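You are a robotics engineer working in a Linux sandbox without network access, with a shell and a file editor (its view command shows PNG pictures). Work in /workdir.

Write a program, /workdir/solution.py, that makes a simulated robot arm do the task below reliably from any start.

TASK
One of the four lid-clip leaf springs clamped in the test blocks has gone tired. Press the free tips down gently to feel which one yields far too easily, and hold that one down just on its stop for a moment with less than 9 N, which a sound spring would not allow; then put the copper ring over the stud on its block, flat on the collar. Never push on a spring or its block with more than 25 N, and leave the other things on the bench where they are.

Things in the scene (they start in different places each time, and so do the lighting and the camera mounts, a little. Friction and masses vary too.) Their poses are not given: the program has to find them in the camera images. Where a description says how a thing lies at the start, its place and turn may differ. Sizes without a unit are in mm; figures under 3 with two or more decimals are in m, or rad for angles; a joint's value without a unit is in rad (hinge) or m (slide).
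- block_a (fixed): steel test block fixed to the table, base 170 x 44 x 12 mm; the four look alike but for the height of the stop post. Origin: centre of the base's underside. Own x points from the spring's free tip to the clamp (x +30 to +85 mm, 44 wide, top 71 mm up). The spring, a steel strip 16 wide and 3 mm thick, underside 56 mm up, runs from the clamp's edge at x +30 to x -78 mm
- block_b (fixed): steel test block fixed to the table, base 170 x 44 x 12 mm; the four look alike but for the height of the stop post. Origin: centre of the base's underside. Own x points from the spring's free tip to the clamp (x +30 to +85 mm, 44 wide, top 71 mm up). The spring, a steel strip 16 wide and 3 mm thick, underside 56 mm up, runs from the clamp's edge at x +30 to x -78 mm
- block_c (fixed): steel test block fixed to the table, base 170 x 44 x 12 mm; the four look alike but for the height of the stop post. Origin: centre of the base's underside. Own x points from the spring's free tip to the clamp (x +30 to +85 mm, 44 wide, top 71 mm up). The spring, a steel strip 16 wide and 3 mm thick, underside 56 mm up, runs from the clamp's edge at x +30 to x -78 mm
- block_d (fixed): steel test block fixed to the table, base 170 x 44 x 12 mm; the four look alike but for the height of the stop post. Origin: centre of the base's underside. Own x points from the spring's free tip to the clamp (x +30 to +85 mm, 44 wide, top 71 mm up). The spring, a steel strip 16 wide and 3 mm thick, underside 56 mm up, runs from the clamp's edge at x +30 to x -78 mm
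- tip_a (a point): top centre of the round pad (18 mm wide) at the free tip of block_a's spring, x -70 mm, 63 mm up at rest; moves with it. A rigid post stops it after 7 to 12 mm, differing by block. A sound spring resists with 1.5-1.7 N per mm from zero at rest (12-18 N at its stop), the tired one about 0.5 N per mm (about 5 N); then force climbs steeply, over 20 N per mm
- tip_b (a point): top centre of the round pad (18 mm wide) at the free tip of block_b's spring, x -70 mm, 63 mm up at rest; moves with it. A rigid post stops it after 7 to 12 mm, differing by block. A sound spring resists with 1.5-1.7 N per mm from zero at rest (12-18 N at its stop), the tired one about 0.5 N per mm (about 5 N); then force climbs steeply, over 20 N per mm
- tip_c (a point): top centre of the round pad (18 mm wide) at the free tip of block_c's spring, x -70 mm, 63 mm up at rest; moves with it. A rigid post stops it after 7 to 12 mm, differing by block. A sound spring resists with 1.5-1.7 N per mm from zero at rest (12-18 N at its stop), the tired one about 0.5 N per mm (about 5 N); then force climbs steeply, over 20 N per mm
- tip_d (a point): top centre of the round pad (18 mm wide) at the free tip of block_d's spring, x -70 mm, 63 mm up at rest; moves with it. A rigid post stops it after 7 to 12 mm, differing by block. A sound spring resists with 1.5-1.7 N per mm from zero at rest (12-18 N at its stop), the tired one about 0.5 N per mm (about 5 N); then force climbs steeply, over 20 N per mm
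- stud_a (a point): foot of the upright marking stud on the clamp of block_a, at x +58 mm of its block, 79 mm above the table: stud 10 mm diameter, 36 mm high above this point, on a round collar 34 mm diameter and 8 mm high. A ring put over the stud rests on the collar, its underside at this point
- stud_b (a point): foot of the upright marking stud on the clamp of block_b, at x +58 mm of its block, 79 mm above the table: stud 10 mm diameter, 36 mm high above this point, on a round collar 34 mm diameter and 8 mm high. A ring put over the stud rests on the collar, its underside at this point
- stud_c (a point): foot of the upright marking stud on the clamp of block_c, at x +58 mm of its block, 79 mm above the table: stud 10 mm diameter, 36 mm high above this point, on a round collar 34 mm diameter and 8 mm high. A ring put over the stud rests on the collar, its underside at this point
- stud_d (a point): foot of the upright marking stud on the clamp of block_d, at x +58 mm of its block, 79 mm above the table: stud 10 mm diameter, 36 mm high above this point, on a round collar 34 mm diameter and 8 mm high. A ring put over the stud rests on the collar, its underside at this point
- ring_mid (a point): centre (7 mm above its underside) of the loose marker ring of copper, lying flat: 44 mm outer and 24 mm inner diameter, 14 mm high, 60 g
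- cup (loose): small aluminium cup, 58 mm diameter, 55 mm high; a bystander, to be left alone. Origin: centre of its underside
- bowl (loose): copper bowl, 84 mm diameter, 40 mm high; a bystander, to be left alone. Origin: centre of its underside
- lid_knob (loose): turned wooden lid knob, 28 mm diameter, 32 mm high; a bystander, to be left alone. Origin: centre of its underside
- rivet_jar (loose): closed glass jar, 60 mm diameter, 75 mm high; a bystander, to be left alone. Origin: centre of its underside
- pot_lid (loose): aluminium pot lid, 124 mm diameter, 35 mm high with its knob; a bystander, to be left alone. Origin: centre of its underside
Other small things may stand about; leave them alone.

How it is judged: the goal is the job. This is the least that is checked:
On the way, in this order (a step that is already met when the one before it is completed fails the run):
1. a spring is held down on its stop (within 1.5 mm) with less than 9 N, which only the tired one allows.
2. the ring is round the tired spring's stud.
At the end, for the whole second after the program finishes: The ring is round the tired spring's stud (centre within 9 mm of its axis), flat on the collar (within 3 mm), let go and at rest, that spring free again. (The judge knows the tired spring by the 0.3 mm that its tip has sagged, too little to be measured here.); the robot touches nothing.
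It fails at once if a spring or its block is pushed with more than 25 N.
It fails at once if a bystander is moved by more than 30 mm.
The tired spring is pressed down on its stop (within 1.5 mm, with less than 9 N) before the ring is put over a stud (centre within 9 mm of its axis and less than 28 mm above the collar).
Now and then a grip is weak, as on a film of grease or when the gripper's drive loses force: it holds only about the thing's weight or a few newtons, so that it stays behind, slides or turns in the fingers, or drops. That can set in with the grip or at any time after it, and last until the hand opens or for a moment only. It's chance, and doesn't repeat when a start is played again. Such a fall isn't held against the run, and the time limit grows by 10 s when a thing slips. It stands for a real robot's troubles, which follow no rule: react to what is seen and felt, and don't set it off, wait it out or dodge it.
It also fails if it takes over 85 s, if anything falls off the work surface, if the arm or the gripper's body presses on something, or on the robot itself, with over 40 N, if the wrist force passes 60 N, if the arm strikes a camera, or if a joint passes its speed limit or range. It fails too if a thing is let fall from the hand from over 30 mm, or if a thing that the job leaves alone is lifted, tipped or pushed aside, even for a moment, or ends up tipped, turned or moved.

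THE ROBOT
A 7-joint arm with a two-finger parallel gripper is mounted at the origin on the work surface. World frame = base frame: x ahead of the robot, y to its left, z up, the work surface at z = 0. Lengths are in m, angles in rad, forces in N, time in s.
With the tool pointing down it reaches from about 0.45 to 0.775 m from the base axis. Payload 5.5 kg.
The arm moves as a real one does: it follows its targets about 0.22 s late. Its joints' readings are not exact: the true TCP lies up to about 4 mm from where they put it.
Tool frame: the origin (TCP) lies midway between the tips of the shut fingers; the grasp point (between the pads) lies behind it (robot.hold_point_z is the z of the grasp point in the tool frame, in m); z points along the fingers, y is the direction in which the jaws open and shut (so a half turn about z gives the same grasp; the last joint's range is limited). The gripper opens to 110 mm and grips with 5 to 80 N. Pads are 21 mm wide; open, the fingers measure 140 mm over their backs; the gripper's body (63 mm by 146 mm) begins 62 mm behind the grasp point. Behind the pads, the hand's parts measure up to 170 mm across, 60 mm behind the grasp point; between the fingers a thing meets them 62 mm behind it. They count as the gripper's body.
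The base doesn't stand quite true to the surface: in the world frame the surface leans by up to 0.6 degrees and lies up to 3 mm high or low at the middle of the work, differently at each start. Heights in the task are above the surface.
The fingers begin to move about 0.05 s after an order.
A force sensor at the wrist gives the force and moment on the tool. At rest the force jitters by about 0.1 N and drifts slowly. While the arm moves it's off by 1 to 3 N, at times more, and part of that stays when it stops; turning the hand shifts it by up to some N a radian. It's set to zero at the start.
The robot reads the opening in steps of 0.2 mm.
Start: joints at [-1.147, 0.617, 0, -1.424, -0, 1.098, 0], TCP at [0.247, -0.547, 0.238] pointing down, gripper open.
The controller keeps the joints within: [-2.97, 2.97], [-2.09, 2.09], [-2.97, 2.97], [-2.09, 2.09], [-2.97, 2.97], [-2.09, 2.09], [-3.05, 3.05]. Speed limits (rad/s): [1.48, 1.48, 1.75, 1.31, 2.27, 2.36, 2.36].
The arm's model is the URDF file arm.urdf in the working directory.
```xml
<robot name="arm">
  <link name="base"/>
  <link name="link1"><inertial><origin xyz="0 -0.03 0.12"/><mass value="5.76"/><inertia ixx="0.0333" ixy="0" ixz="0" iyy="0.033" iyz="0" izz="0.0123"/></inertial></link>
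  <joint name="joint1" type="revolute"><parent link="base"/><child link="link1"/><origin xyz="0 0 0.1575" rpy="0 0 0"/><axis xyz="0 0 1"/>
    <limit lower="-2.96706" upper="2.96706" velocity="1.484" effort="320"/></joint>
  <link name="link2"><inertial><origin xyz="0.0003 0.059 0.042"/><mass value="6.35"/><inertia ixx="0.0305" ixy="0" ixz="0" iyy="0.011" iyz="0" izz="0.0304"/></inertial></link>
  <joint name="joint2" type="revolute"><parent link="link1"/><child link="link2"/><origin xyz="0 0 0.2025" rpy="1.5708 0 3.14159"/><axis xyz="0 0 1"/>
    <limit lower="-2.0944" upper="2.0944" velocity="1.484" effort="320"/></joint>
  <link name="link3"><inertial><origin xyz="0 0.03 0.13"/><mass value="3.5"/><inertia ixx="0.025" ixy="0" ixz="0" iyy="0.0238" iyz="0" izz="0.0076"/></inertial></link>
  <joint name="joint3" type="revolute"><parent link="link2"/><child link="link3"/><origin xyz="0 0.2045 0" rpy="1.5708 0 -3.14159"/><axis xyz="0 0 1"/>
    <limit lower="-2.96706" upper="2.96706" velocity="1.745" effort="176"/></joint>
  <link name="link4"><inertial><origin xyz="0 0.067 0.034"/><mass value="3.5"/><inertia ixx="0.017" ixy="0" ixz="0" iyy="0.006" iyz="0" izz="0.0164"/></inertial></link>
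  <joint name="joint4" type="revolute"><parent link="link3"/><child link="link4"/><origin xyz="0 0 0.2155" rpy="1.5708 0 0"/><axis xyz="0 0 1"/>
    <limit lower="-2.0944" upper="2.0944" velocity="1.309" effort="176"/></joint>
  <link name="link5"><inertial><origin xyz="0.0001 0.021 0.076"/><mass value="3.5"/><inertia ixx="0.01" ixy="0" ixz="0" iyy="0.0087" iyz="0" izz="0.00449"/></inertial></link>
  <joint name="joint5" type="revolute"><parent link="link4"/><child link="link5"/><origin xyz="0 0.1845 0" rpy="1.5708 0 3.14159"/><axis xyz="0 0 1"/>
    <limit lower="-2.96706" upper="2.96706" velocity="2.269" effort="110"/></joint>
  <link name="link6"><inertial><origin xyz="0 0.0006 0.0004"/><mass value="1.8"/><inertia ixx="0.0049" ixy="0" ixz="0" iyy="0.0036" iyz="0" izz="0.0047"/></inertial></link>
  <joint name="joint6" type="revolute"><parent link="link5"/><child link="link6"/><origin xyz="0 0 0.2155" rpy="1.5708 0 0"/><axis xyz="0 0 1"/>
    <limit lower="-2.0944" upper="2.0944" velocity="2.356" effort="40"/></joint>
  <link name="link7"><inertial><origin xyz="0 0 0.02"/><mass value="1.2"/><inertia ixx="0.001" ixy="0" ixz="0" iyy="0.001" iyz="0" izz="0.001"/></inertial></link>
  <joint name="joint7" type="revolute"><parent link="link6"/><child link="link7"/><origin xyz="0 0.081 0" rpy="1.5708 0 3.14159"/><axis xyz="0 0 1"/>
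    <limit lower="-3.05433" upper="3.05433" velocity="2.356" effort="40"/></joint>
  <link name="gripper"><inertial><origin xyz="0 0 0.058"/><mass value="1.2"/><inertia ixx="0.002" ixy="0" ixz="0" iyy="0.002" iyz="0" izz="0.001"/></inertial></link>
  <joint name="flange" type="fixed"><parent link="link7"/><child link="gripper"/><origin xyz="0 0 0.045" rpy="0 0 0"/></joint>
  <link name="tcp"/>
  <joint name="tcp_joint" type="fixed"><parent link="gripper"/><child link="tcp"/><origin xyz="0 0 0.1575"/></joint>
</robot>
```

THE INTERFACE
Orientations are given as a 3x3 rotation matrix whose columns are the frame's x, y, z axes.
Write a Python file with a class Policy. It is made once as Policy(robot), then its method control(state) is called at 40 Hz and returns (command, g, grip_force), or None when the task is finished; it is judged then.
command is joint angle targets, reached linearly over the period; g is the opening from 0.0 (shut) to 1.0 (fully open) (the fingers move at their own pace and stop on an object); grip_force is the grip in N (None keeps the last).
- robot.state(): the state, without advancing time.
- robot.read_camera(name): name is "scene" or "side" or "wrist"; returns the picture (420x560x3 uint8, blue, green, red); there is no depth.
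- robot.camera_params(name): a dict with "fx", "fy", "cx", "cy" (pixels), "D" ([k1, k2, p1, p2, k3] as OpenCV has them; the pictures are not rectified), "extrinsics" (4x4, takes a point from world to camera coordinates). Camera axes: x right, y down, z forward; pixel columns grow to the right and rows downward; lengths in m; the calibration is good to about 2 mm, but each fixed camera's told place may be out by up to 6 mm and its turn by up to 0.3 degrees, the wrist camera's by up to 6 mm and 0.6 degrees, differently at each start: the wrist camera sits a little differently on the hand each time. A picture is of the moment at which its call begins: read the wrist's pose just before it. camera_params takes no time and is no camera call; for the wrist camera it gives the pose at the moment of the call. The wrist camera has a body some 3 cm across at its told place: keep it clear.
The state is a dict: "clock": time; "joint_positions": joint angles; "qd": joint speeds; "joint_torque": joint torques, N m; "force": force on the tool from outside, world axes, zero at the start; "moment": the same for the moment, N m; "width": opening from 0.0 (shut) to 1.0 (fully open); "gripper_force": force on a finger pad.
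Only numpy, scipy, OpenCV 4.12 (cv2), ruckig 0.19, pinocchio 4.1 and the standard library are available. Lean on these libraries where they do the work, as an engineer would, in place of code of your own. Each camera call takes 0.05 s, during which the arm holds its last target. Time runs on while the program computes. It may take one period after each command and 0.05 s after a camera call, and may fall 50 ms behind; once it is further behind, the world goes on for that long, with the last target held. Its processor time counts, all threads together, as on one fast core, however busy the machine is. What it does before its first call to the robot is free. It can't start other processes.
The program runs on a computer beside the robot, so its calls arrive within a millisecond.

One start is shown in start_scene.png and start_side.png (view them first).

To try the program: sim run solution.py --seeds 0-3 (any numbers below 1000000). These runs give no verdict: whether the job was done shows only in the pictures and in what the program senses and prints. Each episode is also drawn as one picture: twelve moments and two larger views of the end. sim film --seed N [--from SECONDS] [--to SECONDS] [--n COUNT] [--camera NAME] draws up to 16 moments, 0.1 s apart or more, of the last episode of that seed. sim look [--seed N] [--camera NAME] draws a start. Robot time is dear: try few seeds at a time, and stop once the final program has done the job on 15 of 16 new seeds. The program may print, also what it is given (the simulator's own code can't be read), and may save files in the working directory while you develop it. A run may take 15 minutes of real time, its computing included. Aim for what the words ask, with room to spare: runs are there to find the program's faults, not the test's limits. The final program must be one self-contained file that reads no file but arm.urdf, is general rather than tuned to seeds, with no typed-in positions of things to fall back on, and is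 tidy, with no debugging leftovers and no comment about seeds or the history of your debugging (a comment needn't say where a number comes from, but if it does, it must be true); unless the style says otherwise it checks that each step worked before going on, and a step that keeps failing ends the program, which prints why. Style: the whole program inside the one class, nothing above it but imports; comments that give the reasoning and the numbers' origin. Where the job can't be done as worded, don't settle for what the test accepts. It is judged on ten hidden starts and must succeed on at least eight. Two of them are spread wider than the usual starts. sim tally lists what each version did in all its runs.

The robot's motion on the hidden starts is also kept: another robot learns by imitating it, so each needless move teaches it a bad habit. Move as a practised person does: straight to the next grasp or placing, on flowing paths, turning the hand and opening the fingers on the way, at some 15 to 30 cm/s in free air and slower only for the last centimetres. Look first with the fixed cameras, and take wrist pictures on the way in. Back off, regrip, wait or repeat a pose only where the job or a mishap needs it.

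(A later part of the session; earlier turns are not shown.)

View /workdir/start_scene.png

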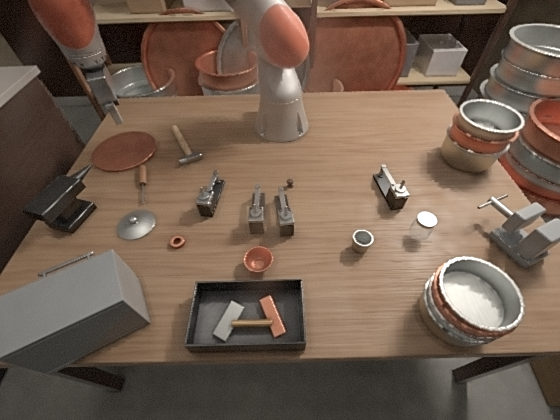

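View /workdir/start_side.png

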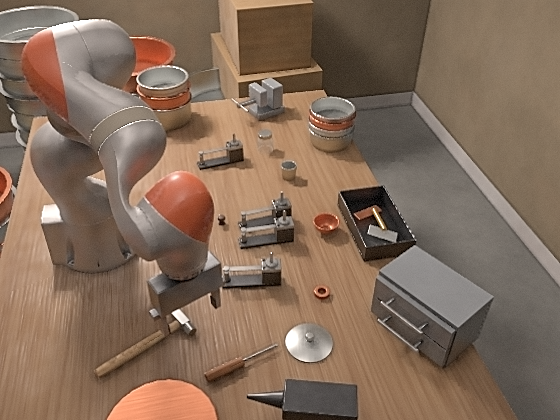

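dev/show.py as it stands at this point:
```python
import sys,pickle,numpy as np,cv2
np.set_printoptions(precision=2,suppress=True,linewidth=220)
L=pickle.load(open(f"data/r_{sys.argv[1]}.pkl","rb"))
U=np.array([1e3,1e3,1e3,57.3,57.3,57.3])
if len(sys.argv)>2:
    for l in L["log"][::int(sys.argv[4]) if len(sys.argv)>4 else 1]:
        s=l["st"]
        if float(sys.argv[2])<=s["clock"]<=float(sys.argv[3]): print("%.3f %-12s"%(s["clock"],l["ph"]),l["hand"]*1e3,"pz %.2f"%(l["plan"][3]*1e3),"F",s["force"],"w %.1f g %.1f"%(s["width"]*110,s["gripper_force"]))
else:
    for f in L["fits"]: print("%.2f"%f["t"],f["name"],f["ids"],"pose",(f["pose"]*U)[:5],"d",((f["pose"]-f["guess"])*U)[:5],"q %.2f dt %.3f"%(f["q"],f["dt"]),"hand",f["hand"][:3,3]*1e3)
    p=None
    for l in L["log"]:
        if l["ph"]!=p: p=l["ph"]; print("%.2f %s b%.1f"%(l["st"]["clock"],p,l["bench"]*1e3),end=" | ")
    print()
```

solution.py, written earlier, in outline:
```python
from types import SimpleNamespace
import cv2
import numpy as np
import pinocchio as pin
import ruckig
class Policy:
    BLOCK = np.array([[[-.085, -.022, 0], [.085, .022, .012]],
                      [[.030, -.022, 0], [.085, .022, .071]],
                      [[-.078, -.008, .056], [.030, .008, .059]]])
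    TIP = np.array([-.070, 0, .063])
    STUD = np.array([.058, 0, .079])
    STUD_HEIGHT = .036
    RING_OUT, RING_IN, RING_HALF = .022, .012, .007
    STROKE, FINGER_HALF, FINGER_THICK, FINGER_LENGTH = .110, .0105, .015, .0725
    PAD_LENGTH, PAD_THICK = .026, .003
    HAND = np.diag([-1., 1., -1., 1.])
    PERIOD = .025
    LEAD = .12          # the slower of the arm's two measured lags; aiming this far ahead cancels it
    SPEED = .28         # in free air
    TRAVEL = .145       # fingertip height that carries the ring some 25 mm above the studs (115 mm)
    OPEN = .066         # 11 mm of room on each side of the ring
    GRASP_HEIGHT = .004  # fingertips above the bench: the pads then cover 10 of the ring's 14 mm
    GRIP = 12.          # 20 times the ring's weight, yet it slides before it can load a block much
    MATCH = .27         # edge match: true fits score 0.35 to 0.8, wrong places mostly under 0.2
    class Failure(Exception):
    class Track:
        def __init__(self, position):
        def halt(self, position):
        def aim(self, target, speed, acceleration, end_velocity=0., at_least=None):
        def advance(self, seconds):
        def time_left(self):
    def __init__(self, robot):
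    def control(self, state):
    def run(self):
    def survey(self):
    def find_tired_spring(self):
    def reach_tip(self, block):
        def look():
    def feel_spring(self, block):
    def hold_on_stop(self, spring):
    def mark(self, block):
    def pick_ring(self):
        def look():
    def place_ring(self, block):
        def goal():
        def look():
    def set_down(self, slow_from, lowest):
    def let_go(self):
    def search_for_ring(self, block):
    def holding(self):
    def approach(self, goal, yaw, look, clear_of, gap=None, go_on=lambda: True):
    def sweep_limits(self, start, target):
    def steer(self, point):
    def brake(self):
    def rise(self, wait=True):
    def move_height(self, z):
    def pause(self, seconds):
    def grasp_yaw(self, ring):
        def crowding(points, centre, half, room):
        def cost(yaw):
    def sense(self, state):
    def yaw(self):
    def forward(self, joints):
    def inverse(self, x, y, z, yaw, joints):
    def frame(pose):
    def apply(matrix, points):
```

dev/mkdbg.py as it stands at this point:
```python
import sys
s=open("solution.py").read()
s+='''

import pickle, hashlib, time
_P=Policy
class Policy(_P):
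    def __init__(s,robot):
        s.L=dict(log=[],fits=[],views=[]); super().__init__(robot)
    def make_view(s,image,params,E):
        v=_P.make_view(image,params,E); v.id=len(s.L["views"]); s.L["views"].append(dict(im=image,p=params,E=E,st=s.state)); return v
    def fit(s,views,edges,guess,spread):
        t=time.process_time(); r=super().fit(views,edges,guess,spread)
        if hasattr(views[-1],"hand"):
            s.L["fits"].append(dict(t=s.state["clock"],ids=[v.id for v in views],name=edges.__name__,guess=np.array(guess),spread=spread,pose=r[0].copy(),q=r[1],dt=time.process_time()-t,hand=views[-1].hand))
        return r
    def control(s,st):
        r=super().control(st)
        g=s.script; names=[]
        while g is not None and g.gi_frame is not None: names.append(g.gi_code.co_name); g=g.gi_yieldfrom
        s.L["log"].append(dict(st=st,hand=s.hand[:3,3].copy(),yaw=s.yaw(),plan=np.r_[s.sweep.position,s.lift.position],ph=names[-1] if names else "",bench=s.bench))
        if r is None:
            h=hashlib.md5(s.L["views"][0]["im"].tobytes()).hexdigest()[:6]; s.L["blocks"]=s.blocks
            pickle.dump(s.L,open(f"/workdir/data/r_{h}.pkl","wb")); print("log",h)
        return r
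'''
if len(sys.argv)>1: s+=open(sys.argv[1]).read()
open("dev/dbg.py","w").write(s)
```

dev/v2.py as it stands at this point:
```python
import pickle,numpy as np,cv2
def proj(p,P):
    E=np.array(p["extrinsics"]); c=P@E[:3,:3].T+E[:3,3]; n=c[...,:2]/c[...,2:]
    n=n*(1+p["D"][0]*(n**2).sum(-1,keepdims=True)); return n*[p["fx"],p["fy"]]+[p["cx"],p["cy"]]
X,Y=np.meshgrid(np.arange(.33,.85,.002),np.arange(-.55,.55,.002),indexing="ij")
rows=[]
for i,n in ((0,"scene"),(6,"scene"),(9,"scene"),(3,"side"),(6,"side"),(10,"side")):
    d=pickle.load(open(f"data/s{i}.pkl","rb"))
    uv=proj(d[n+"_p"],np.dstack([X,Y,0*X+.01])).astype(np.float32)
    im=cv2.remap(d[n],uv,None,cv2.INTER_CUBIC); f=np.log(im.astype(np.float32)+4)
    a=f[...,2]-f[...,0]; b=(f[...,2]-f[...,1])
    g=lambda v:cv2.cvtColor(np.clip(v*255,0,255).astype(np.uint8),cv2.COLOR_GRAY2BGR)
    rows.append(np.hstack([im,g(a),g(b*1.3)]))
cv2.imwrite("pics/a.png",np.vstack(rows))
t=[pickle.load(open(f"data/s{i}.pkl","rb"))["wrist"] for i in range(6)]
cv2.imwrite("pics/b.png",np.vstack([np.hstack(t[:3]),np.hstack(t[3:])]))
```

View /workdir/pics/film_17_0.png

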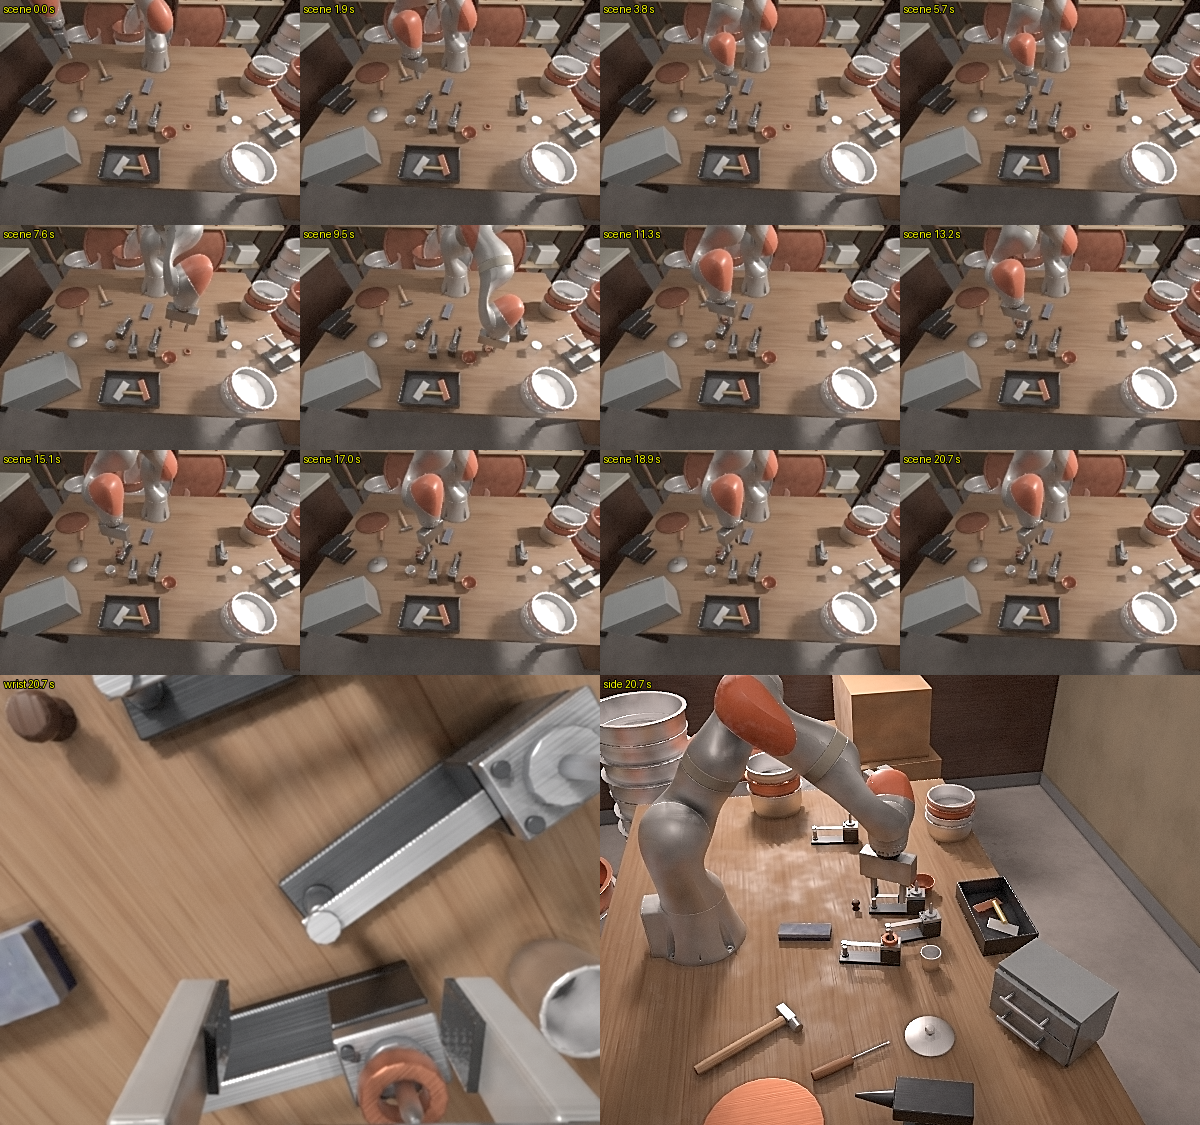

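```bash
cd /workdir; cat > dev/plot.py <<'E'
import numpy as np,cv2
def plot(series,w=1700,h=330,yr=None,dots=False):
    im=np.full((h,w,3),255,np.uint8); X=np.concatenate([s[0] for s in series]); Y=np.concatenate([s[1] for s in series])
    x0,x1=X.min(),X.max(); y0,y1=yr or (Y.min(),Y.max())
    f=lambda x,y:np.c_[40+(np.array(x)-x0)/(x1-x0)*(w-50),h-20-(np.array(y)-y0)/(y1-y0)*(h-30)].astype(np.int32)
    def ticks(a,b,n):
        s=min((k*10.**e for e in range(-3,4) for k in (1,2,5)),key=lambda s:abs((b-a)/s-n)); return np.arange(np.ceil(a/s)*s,b,s)
    for y in ticks(y0,y1,10): p=f([x0,x1],[y,y]); cv2.line(im,p[0],p[1],(220,)*3); cv2.putText(im,"%g"%round(y,3),(0,p[0,1]),0,.4,0)
    for x in ticks(x0,x1,w/80): p=f([x,x],[y0,y1]); cv2.line(im,p[0],p[1],(220,)*3); cv2.putText(im,"%g"%round(x,3),(p[0,0],h-5),0,.4,0)
    for s,c in zip(series,[(0,0,220),(200,0,0),(0,150,0),(0,0,0),(200,0,200),(0,150,200),(150,150,0)]*5):
        P=f(s[0],s[1]); cv2.polylines(im,[P],False,c,1,cv2.LINE_AA)
        if dots:
            for p in P: cv2.circle(im,p,2,c,-1)
    return im
E
cat > dev/f1.py <<'E'
import sys,pickle,numpy as np,cv2,pinocchio as pin
sys.path.insert(0,"dev"); from plot import plot
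np.set_printoptions(precision=2,suppress=True,linewidth=220)
m=pin.buildModelFromUrdf("arm.urdf"); D=m.createData(); f=m.getFrameId("tcp"); ims=[]
for h in ("7e2834","b05ef2"):
    L=pickle.load(open(f"data/r_{h}.pkl","rb"))["log"]
    t=np.array([l["st"]["clock"] for l in L]); F=np.array([l["st"]["force"] for l in L]); z=np.array([l["hand"][2] for l in L])
    V=np.array([pin.computeFrameJacobian(m,D,np.array(l["st"]["joint_positions"]),f,pin.LOCAL_WORLD_ALIGNED)@l["st"]["qd"] for l in L])
    A=np.r_[0,np.diff(V[:,2])/np.diff(t)]; ok=z>.08
    for k in range(-1,4):
        X=np.c_[np.roll(A,k),V[:,2],np.ones(len(t))]; c=np.linalg.lstsq(X[ok],F[ok,2],rcond=None)[0]; print(k,c,(F[:,2]-X@c)[ok].std())
    X=np.c_[A,np.roll(A,1),np.roll(A,2),V[:,2],np.ones(len(t))]; c=np.linalg.lstsq(X[ok],F[ok,2],rcond=None)[0]; print(c,(F[:,2]-X@c)[ok].std())
    R=F[:,2]-X[:,:3]@c[:3]
    for a,b in ((1,8),(8,15)):
        s=(t>a)&(t<b); ims.append(plot([(t[s],F[s,2]),(t[s],R[s]),(t[s],(z[s]-.063)*200),(t[s],V[s,2]*10)],yr=(-4,9),h=400))
cv2.imwrite("pics/a.png",np.vstack(ims))
E
python3 dev/f1.py; python3 dev/show.py b05ef2 | grep -v "^[0-9.]* ring" | tail -14
```

View /workdir/pics/a.png

```text
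-1 [-2.19 -2.82 -0.35] 0.8673169254755861
0 [-2.14 -1.25 -0.34] 0.8890341527517224
1 [-2.09  0.11 -0.32] 0.9276032898049855
2 [-1.96  1.11 -0.3 ] 0.9999851536131621
3 [-1.8   1.77 -0.28] 1.0701501196903624
[-1.85 -0.36  0.06 -1.08 -0.34] 0.8880197687702432
-1 [-2.38 -1.07  0.03] 0.4728907688958832
0 [-2.34  0.61  0.05] 0.4475074106011542
1 [-2.29  2.26  0.09] 0.5225832472762535
2 [-2.21  3.75  0.13] 0.644966300029575
3 [-2.09  4.92  0.18] 0.7916363641420536
[-2.7   0.34  0.02  0.34  0.05] 0.4459266734931421
4.77 block_edges [7] pose [ 628.   -174.82   -2.17   -2.91    0.  ] d [-4.11 -1.66 -3.09 -1.18  0.  ] q 0.41 dt 0.032 hand [ 514.86 -195.5   146.07]
6.97 block_edges [8] pose [561.46 -16.87  -0.81   1.14   0.  ] d [-2.8   0.23 -0.76  0.65  0.  ] q 0.32 dt 0.152 hand [ 540.58 -125.71  143.84]
7.22 block_edges [8, 9] pose [561.52 -17.01  -0.63   1.13   0.  ] d [ 0.06 -0.14  0.18 -0.01  0.  ] q 0.28 dt 0.088 hand [515.41 -67.51 145.1 ]
13.09 block_edges [10] pose [500.77 275.27  -3.63  15.19   0.  ] d [-1.24  4.47 -3.33  0.25  0.  ] q 0.46 dt 0.036 hand [460.31 138.65 144.73]
13.34 block_edges [10, 11] pose [499.83 274.6   -6.55  15.26   0.  ] d [-0.95 -0.67 -2.91  0.06  0.  ] q 0.42 dt 0.044 hand [447.48 201.79 144.72]
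14.82 block_edges [12] pose [503.4  274.45   0.46  15.26   0.  ] d [ 3.57 -0.14 -1.78  0.01  0.  ] q 0.37 dt 0.095 hand [433.08 256.64 122.54]
14.89 block_edges [12, 13] pose [501.17 273.53  -4.3   15.43   0.  ] d [-2.23 -0.93 -4.76  0.17  0.  ] q 0.34 dt 0.044 hand [433.08 256.64 135.98]
17.24 block_edges [14] pose [562.7  -18.37  -2.76   1.33   0.  ] d [ 1.18 -1.36 -3.82  0.2   0.  ] q 0.45 dt 0.096 hand [468.32  98.33 146.1 ]
17.49 block_edges [14, 15] pose [562.13 -17.81  -2.57   1.29   0.  ] d [-0.57  0.56  0.19 -0.04  0.  ] q 0.47 dt 0.052 hand [481.17  35.84 146.07]
22.99 block_edges [16] pose [ 630.58 -170.15    8.58   -2.52    0.  ] d [ 2.58  4.66 -1.41  0.39  0.  ] q 0.32 dt 0.060 hand [512.97 -63.66 153.93]
23.24 block_edges [16, 17] pose [ 629.26 -174.55    0.88   -3.12    0.  ] d [-1.32 -4.39 -7.71 -0.6   0.  ] q 0.48 dt 0.172 hand [ 538.47 -120.16  155.11]
24.99 block_edges [18] pose [ 487.46 -242.73    5.     -2.31    0.  ] d [ 2.01  0.67 -4.99 -0.4   0.  ] q 0.33 dt 0.144 hand [ 522.15 -190.29  152.89]
25.24 block_edges [18, 19] pose [ 485.08 -243.99   -1.72   -1.97    0.  ] d [-2.38 -1.26 -6.71  0.33  0.  ] q 0.40 dt 0.080 hand [ 466.21 -217.69  155.2 ]
0.00 approach b0.0 | 2.24 feel_spring b0.0 | 3.82 approach b0.9 | 4.84 feel_spring b0.9 | 6.24 approach b-0.0 | 7.29 feel_spring b-0.0 | 8.89 hold_on_stop b-0.3 | 11.97 approach b-0.3 | 13.42 feel_spring b-0.3 | 14.29 approach b2.2 | 14.97 feel_spring b2.2 | 16.12 approach b1.1 | 17.57 feel_spring b1.1 | 18.49 hold_on_stop b10.0 | 22.22 approach b10.0 | 23.32 feel_spring b10.0 | 24.29 approach b10.0 | 25.32 feel_spring b10.0 | 26.69 rise b0.9 | 27.39  b0.9 |
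```

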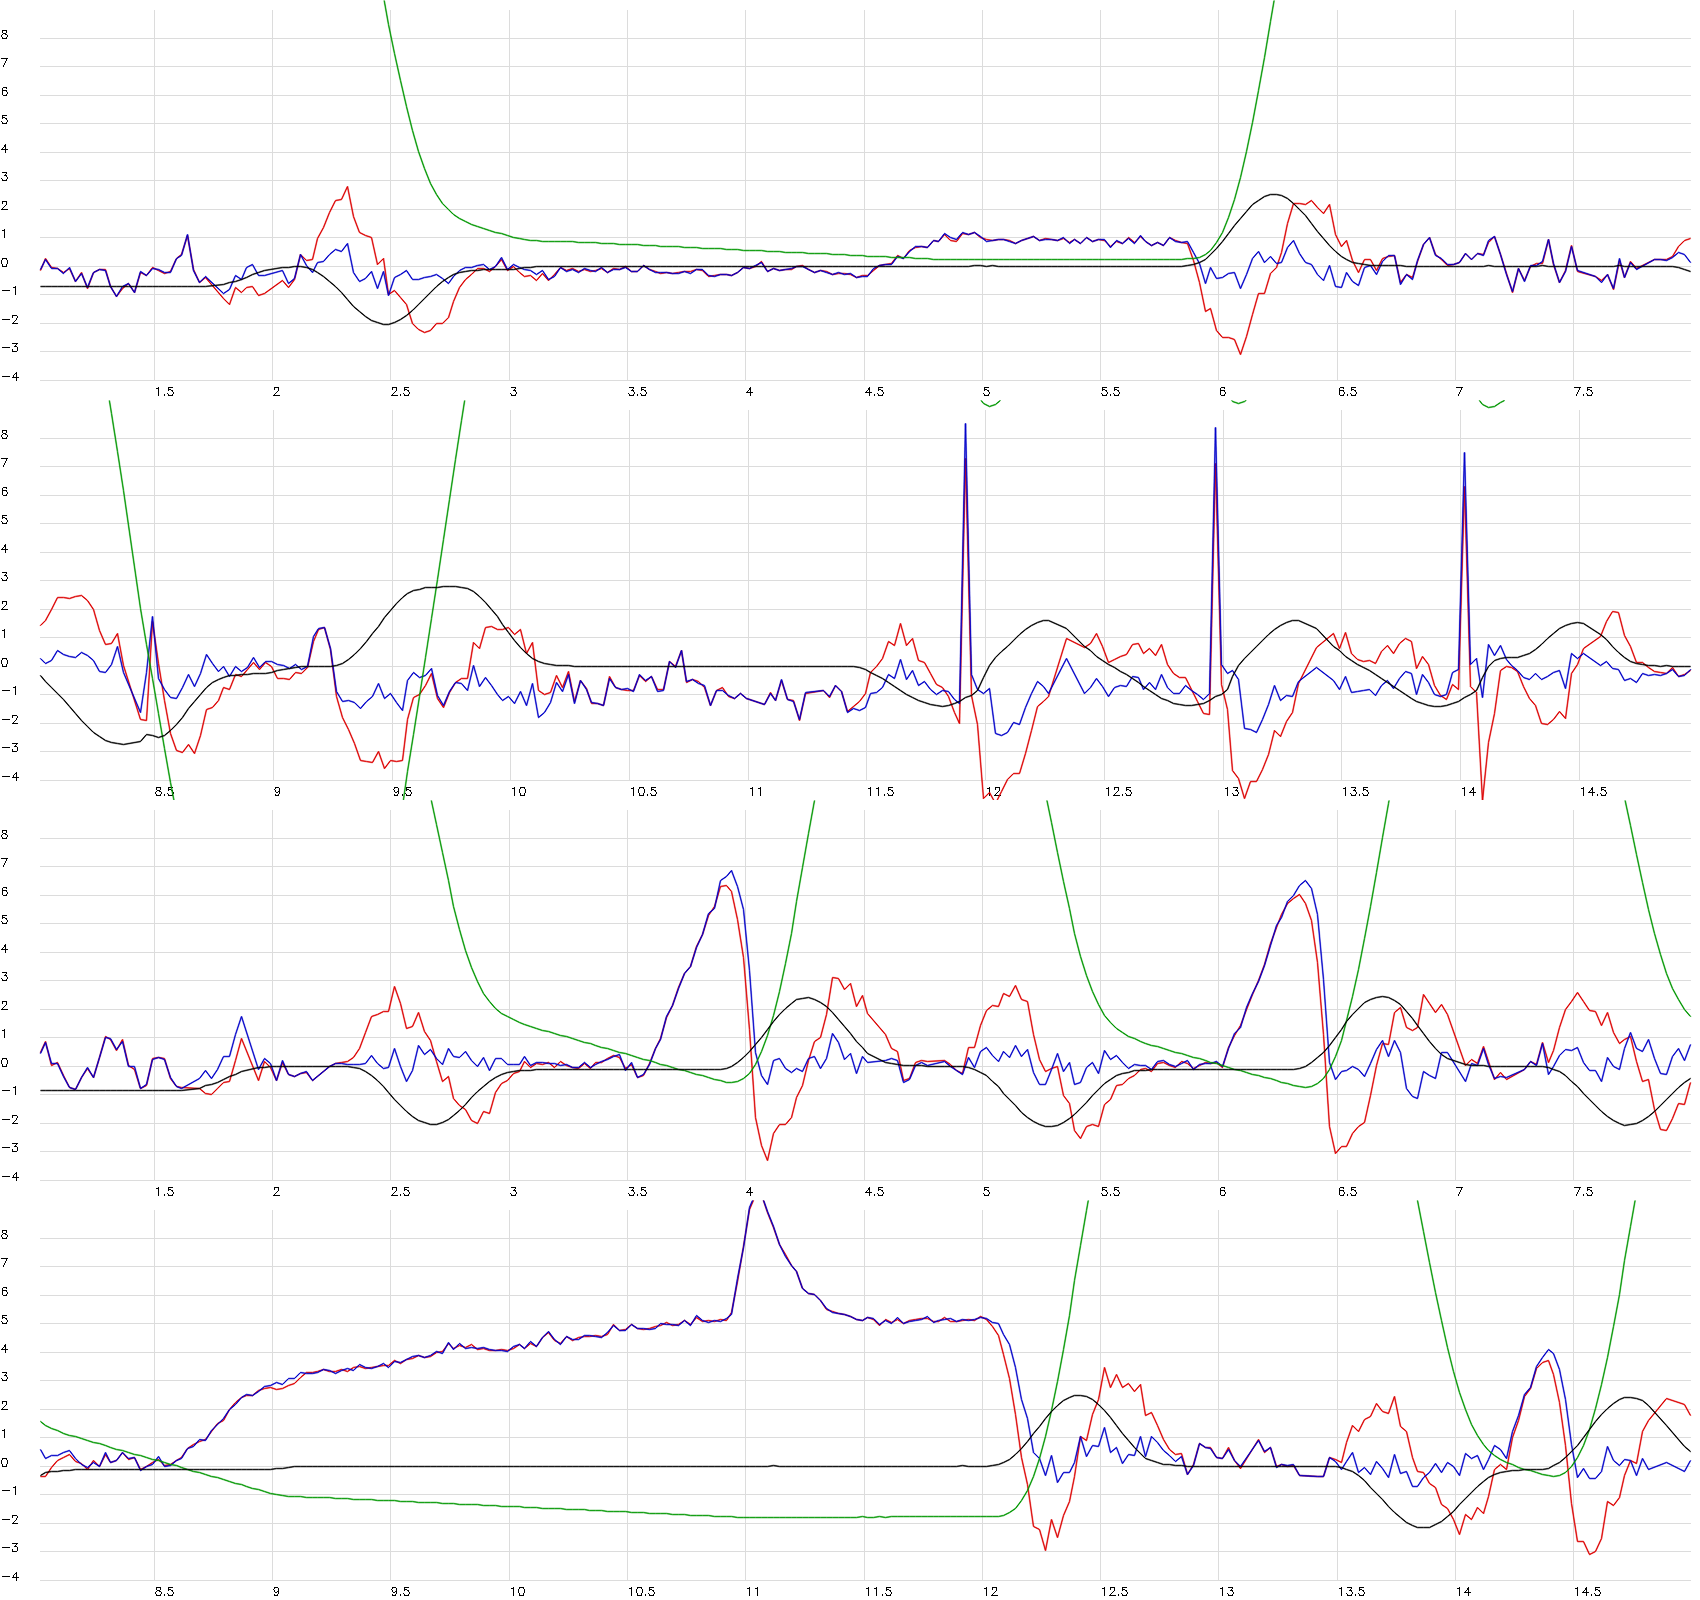

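```bash
cd /workdir; python3 dev/show.py b05ef2 10.8 11.5 | cut -c1-100; cat > dev/ov.py <<'E'
import sys,pickle,numpy as np,cv2
sys.path.insert(0,"."); from solution import Policy
P=Policy.__new__(Policy); P.all_block_edges=P.make_block_edges(); ims=[]
for a in sys.argv[1:]:
    h,ids=a.split(":"); L=pickle.load(open(f"data/r_{h}.pkl","rb"))
    for i in map(int,ids.split(",")):
        d=L["views"][i]; v=P.make_view(d["im"],d["p"],d["E"]); im=cv2.resize(d["im"],None,fx=1.3,fy=1.3,interpolation=cv2.INTER_CUBIC)
        for k,f in enumerate([f for f in L["fits"] if f["ids"][-1]==i][:2]):
            r=P.edge_pixels(v,getattr(P,f["name"]),f["pose"],[0])
            if r:
                for p in r[0]: cv2.circle(im,tuple(np.round(p*1.3+.15).astype(int)),1,(0,255,0),-1)
            cv2.putText(im,"%s %d q%.2f"%(h,i,f["q"]),(5,20+20*k),0,.6,(255,255,0),2)
        ims.append(im)
while len(ims)%3: ims.append(0*ims[0])
cv2.imwrite("pics/a.png",np.vstack([np.hstack(ims[i:i+3]) for i in range(0,len(ims),3)]))
E
python3 dev/ov.py b05ef2:3,4,5,9 7e2834:5,7,8,10,14
```

View /workdir/pics/a.png

```text
10.817 hold_on_stop [491.45 -18.4   54.32] pz 54.02 F [-0.07  5.41  5.08] w 0.4 g 2.5
10.842 hold_on_stop [491.45 -18.4   54.27] pz 53.97 F [-0.06  5.3   5.12] w 0.4 g 2.5
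10.867 hold_on_stop [491.45 -18.4   54.22] pz 53.92 F [-0.13  5.38  5.09] w 0.4 g 2.5
10.892 hold_on_stop [491.45 -18.39  54.17] pz 53.87 F [0.01 5.46 5.15] w 0.4 g 2.5
10.917 hold_on_stop [491.45 -18.39  54.12] pz 53.82 F [0.06 5.39 5.12] w 0.4 g 2.5
10.942 hold_on_stop [491.45 -18.39  54.07] pz 53.77 F [0.   5.41 5.39] w 0.4 g 2.5
10.967 hold_on_stop [491.45 -18.39  54.02] pz 54.02 F [-0.26  5.39  6.48] w 0.4 g 3.2
10.992 hold_on_stop [491.45 -18.39  53.98] pz 54.02 F [-0.41  5.32  7.72] w 0.4 g 3.9
11.017 hold_on_stop [491.46 -18.39  53.95] pz 54.02 F [-0.87  5.41  9.03] w 0.4 g 4.5
11.042 hold_on_stop [491.46 -18.4   53.93] pz 54.02 F [-1.07  5.29  9.56] w 0.4 g 4.8
11.067 hold_on_stop [491.46 -18.39  53.94] pz 54.02 F [-1.04  5.4   9.57] w 0.4 g 4.7
11.092 hold_on_stop [491.46 -18.39  53.95] pz 54.02 F [-1.    5.3   8.92] w 0.4 g 4.4
11.117 hold_on_stop [491.45 -18.4   53.97] pz 54.02 F [-0.89  5.38  8.39] w 0.4 g 4.1
11.142 hold_on_stop [491.44 -18.39  53.99] pz 54.02 F [-0.76  5.45  7.8 ] w 0.4 g 3.9
11.167 hold_on_stop [491.44 -18.39  54.  ] pz 54.02 F [-0.62  5.25  7.42] w 0.4 g 3.7
11.192 hold_on_stop [491.43 -18.39  54.01] pz 54.02 F [-0.78  5.48  7.06] w 0.4 g 3.5
11.217 hold_on_stop [491.43 -18.39  54.02] pz 54.02 F [-0.63  5.45  6.83] w 0.4 g 3.3
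11.242 hold_on_stop [491.43 -18.39  54.03] pz 54.02 F [-0.68  5.47  6.24] w 0.4 g 3.2
11.267 hold_on_stop [491.43 -18.39  54.03] pz 54.02 F [-0.56  5.37  6.06] w 0.4 g 3.0
11.292 hold_on_stop [491.43 -18.39  54.05] pz 54.02 F [-0.3   5.25  6.02] w 0.4 g 2.9
11.317 hold_on_stop [491.42 -18.39  54.04] pz 54.02 F [-0.38  5.35  5.82] w 0.4 g 2.8
11.342 hold_on_stop [491.42 -18.4   54.05] pz 54.02 F [-0.48  5.31  5.5 ] w 0.4 g 2.8
11.367 hold_on_stop [491.42 -18.39  54.05] pz 54.02 F [-0.3   5.34  5.45] w 0.4 g 2.7
11.392 hold_on_stop [491.42 -18.39  54.05] pz 54.02 F [-0.17  5.36  5.35] w 0.4 g 2.7
11.417 hold_on_stop [491.43 -18.4   54.06] pz 54.02 F [-0.36  5.33  5.34] w 0.4 g 2.6
11.442 hold_on_stop [491.42 -18.39  54.06] pz 54.02 F [-0.21  5.19  5.27] w 0.4 g 2.6
11.467 hold_on_stop [491.42 -18.39  54.07] pz 54.02 F [-0.11  5.33  5.16] w 0.4 g 2.6
11.492 hold_on_stop [491.43 -18.39  54.07] pz 54.02 F [-0.23  5.33  5.11] w 0.4 g 2.5
```

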